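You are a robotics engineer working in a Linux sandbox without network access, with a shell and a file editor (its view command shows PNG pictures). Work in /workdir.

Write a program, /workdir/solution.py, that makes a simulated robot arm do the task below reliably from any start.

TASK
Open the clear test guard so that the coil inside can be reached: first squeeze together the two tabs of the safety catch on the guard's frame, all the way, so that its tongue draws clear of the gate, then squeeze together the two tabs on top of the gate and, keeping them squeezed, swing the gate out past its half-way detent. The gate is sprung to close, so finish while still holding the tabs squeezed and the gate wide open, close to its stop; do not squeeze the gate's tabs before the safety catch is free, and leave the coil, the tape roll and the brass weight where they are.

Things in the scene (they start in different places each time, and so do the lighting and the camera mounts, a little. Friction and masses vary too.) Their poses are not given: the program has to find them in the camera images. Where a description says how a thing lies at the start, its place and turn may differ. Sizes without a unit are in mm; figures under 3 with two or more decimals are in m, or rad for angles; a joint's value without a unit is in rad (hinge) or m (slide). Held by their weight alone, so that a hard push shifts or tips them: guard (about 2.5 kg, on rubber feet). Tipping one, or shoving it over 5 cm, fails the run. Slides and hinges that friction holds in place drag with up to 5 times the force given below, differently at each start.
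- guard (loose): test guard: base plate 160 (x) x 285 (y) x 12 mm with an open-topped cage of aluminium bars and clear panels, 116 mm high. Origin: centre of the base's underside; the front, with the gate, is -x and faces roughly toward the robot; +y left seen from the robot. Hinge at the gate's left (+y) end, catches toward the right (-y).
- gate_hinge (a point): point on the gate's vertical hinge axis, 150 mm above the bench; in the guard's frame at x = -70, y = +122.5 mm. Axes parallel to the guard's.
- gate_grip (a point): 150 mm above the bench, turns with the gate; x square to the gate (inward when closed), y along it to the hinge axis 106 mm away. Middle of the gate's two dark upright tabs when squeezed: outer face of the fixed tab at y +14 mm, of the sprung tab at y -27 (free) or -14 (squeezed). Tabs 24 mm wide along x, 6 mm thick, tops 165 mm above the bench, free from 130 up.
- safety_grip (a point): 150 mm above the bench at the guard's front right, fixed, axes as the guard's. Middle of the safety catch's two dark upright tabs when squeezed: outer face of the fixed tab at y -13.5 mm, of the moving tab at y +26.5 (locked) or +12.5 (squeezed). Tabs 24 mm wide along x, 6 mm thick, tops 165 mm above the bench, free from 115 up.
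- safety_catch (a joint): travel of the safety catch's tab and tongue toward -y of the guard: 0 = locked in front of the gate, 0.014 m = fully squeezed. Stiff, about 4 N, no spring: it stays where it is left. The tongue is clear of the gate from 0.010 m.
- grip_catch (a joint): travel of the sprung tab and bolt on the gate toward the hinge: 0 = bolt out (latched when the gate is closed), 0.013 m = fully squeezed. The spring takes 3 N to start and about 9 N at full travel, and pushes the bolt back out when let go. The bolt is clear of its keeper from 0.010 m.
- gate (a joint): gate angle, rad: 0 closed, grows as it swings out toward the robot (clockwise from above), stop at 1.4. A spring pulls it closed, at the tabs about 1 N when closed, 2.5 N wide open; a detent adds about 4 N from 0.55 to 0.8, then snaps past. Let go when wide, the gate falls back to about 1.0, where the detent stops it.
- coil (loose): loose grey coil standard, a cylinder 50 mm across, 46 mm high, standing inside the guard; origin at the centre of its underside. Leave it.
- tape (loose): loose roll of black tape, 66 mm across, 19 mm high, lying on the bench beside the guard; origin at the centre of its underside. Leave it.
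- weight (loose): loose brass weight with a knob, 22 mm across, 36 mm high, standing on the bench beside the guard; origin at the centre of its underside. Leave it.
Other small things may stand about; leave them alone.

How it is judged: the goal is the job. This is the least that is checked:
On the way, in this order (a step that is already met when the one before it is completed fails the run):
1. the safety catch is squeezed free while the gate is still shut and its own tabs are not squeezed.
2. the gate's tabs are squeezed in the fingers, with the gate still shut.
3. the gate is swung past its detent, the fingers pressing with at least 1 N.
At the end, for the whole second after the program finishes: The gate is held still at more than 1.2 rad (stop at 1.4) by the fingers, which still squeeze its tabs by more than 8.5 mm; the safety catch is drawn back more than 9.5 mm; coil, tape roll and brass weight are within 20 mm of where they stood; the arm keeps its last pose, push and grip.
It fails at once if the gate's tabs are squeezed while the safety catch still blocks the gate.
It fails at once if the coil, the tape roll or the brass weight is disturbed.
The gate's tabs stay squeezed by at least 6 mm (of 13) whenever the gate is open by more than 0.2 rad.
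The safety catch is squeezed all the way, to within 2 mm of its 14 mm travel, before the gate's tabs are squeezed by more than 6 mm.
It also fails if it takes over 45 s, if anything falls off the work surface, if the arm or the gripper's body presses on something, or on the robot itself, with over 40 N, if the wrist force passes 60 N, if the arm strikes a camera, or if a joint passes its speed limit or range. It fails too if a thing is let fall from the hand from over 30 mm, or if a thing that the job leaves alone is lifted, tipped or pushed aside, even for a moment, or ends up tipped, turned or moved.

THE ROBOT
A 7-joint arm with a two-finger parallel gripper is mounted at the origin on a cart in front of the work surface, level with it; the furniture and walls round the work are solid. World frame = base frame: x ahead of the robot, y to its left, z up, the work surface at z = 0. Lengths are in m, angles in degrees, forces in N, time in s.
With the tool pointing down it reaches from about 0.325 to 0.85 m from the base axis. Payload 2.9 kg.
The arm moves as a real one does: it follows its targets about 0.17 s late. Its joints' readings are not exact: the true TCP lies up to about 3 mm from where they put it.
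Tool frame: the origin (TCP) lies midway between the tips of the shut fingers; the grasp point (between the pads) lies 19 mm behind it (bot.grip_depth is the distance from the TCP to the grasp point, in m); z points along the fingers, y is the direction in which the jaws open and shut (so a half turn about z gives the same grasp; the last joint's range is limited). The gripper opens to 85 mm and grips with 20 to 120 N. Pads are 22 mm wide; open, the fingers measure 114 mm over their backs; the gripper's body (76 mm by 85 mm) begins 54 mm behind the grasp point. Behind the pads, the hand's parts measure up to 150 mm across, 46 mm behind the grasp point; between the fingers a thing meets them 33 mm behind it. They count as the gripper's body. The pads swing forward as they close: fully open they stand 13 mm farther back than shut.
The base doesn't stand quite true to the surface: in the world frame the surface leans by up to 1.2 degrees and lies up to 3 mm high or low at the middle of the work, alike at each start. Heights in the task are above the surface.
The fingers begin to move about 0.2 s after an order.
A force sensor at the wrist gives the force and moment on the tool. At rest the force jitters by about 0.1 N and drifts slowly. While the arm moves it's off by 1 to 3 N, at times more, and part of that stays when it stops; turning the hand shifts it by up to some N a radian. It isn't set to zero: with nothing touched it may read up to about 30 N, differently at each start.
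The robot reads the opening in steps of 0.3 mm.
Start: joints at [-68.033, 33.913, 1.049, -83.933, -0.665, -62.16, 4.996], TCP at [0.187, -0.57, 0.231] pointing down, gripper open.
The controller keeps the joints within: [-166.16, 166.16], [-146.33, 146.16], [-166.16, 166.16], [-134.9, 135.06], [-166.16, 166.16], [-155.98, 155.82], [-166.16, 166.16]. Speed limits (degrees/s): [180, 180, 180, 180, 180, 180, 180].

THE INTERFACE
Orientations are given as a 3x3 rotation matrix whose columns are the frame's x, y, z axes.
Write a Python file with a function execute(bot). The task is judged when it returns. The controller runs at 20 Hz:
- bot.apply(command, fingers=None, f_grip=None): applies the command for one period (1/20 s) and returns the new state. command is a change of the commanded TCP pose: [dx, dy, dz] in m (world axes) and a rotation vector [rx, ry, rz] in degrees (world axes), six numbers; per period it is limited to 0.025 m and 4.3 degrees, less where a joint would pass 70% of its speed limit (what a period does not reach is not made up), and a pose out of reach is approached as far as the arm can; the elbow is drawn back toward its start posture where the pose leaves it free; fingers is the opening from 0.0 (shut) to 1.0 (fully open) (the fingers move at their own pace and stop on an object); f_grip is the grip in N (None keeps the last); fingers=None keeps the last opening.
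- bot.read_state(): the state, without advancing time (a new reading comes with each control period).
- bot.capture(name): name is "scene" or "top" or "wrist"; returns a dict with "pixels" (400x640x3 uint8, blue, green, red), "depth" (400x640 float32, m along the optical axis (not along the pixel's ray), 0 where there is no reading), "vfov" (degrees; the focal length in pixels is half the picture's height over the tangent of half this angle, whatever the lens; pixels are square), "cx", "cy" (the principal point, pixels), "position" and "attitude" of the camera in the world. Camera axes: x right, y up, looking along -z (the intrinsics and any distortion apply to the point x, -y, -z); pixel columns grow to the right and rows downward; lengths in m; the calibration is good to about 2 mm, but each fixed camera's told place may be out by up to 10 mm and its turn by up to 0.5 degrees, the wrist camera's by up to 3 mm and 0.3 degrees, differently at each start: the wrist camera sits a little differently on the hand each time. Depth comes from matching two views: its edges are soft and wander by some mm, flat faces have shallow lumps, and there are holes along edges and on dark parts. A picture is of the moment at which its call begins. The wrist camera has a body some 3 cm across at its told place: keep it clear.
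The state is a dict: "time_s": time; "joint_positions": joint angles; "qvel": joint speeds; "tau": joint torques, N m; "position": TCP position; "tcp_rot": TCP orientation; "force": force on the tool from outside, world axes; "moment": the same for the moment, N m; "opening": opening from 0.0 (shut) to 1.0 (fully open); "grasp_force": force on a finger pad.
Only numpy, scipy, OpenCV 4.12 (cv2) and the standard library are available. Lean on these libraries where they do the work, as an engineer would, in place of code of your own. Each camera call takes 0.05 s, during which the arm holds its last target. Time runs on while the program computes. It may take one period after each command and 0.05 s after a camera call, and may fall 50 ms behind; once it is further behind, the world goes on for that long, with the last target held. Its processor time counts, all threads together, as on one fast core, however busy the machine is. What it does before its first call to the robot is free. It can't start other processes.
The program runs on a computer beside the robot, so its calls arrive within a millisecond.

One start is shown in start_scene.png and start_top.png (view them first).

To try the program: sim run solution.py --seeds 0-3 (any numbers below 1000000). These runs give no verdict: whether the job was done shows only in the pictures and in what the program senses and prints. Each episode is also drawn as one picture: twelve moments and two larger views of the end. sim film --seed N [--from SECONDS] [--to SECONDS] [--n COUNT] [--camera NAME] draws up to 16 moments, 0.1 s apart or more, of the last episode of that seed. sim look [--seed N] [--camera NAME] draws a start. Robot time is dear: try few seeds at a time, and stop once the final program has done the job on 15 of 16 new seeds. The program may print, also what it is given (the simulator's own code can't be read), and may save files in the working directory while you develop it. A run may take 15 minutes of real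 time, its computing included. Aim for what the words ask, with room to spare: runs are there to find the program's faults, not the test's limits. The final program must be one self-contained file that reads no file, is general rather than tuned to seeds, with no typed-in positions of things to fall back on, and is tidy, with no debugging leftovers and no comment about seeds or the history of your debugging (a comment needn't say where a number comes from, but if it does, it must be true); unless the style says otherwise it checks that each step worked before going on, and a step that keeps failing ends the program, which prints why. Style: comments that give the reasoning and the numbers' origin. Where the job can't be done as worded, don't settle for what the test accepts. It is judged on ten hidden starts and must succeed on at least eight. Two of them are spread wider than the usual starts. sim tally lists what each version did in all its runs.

View /workdir/start_scene.png

View /workdir/start_top.png

```bash
cd /workdir; ls -la; sim --help; sim run --help; sim look --help; sim film --help; nproc; python3 -V
```

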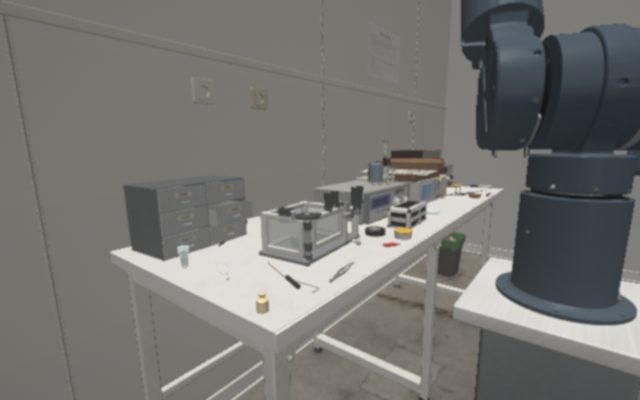

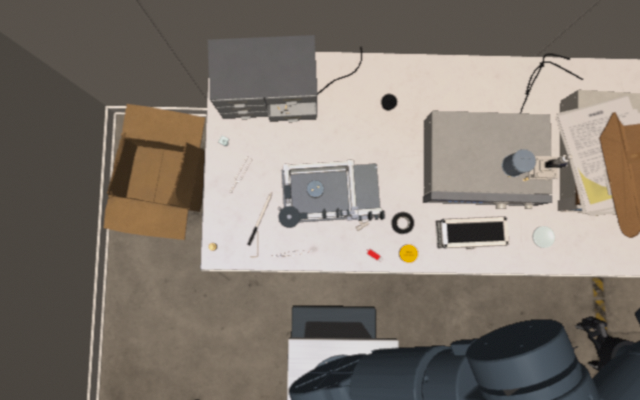

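```text
total 524
drwxr-xr-x  3 agent agent   4096 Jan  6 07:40 .
drwxr-xr-x 23 root  root    4096 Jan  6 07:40 ..
drwxr-xr-x  2 agent agent   4096 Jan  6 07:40 pics
-rw-r--r--  1 agent agent 241862 Jan  1  1970 start_scene.png
-rw-r--r--  1 agent agent 274811 Jan  1  1970 start_top.png
usage: sim [-h] {run,look,film,tally} ...

positional arguments:
  {run,look,film,tally}

options:
  -h, --help            show this help message and exit
usage: sim run [-h] [--seeds SEEDS] [--film] program

positional arguments:
  program

options:
  -h, --help     show this help message and exit
  --seeds SEEDS
  --film
usage: sim look [-h] [--seed SEED] [--camera CAMERA]

options:
  -h, --help       show this help message and exit
  --seed SEED
  --camera CAMERA
usage: sim film [-h] [--seed SEED] [--from START] [--to STOP] [--n N]
                [--camera CAMERA]

options:
  -h, --help       show this help message and exit
  --seed SEED
  --from START
  --to STOP
  --n N
  --camera CAMERA
4
Python 3.13.15
```

```bash
cd /workdir; for s in 1 2 3 4 5 6; do sim look --seed $s --camera top; done; sim look --seed 1 --camera wrist; sim look --seed 1; ls pics; python3 -c "import matplotlib; print('mpl')"; python3 -c "import cv2, scipy; print(cv2.__version__, scipy.__version__)"
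```

```text
picture: /workdir/pics/look_1.png
picture: /workdir/pics/look_2.png
picture: /workdir/pics/look_3.png
picture: /workdir/pics/look_4.png
picture: /workdir/pics/look_5.png
picture: /workdir/pics/look_6.png
picture: /workdir/pics/look_7.png
picture: /workdir/pics/look_8.png
look_1.png
look_2.png
look_3.png
look_4.png
look_5.png
look_6.png
look_7.png
look_8.png
4.12.0 1.16.1
Traceback (most recent call last):
  File "<string>", line 1, in <module>
    import matplotlib; print('mpl')
    ^^^^^^^^^^^^^^^^^
ModuleNotFoundError: No module named 'matplotlib'
```

```bash
cd /workdir; python3 -c "
import cv2,numpy as np
im=[cv2.imread(f'pics/look_{i}.png') for i in range(1,9)]
print([i.shape for i in im])
cv2.imwrite('m.png',np.vstack([np.hstack(im[i:i+2]) for i in (0,2,4)]))
"
```

View /workdir/m.png

View /workdir/pics/look_7.png

View /workdir/pics/look_8.png

```text
[(400, 640, 3), (400, 640, 3), (400, 640, 3), (400, 640, 3), (400, 640, 3), (400, 640, 3), (400, 640, 3), (400, 640, 3)]
```

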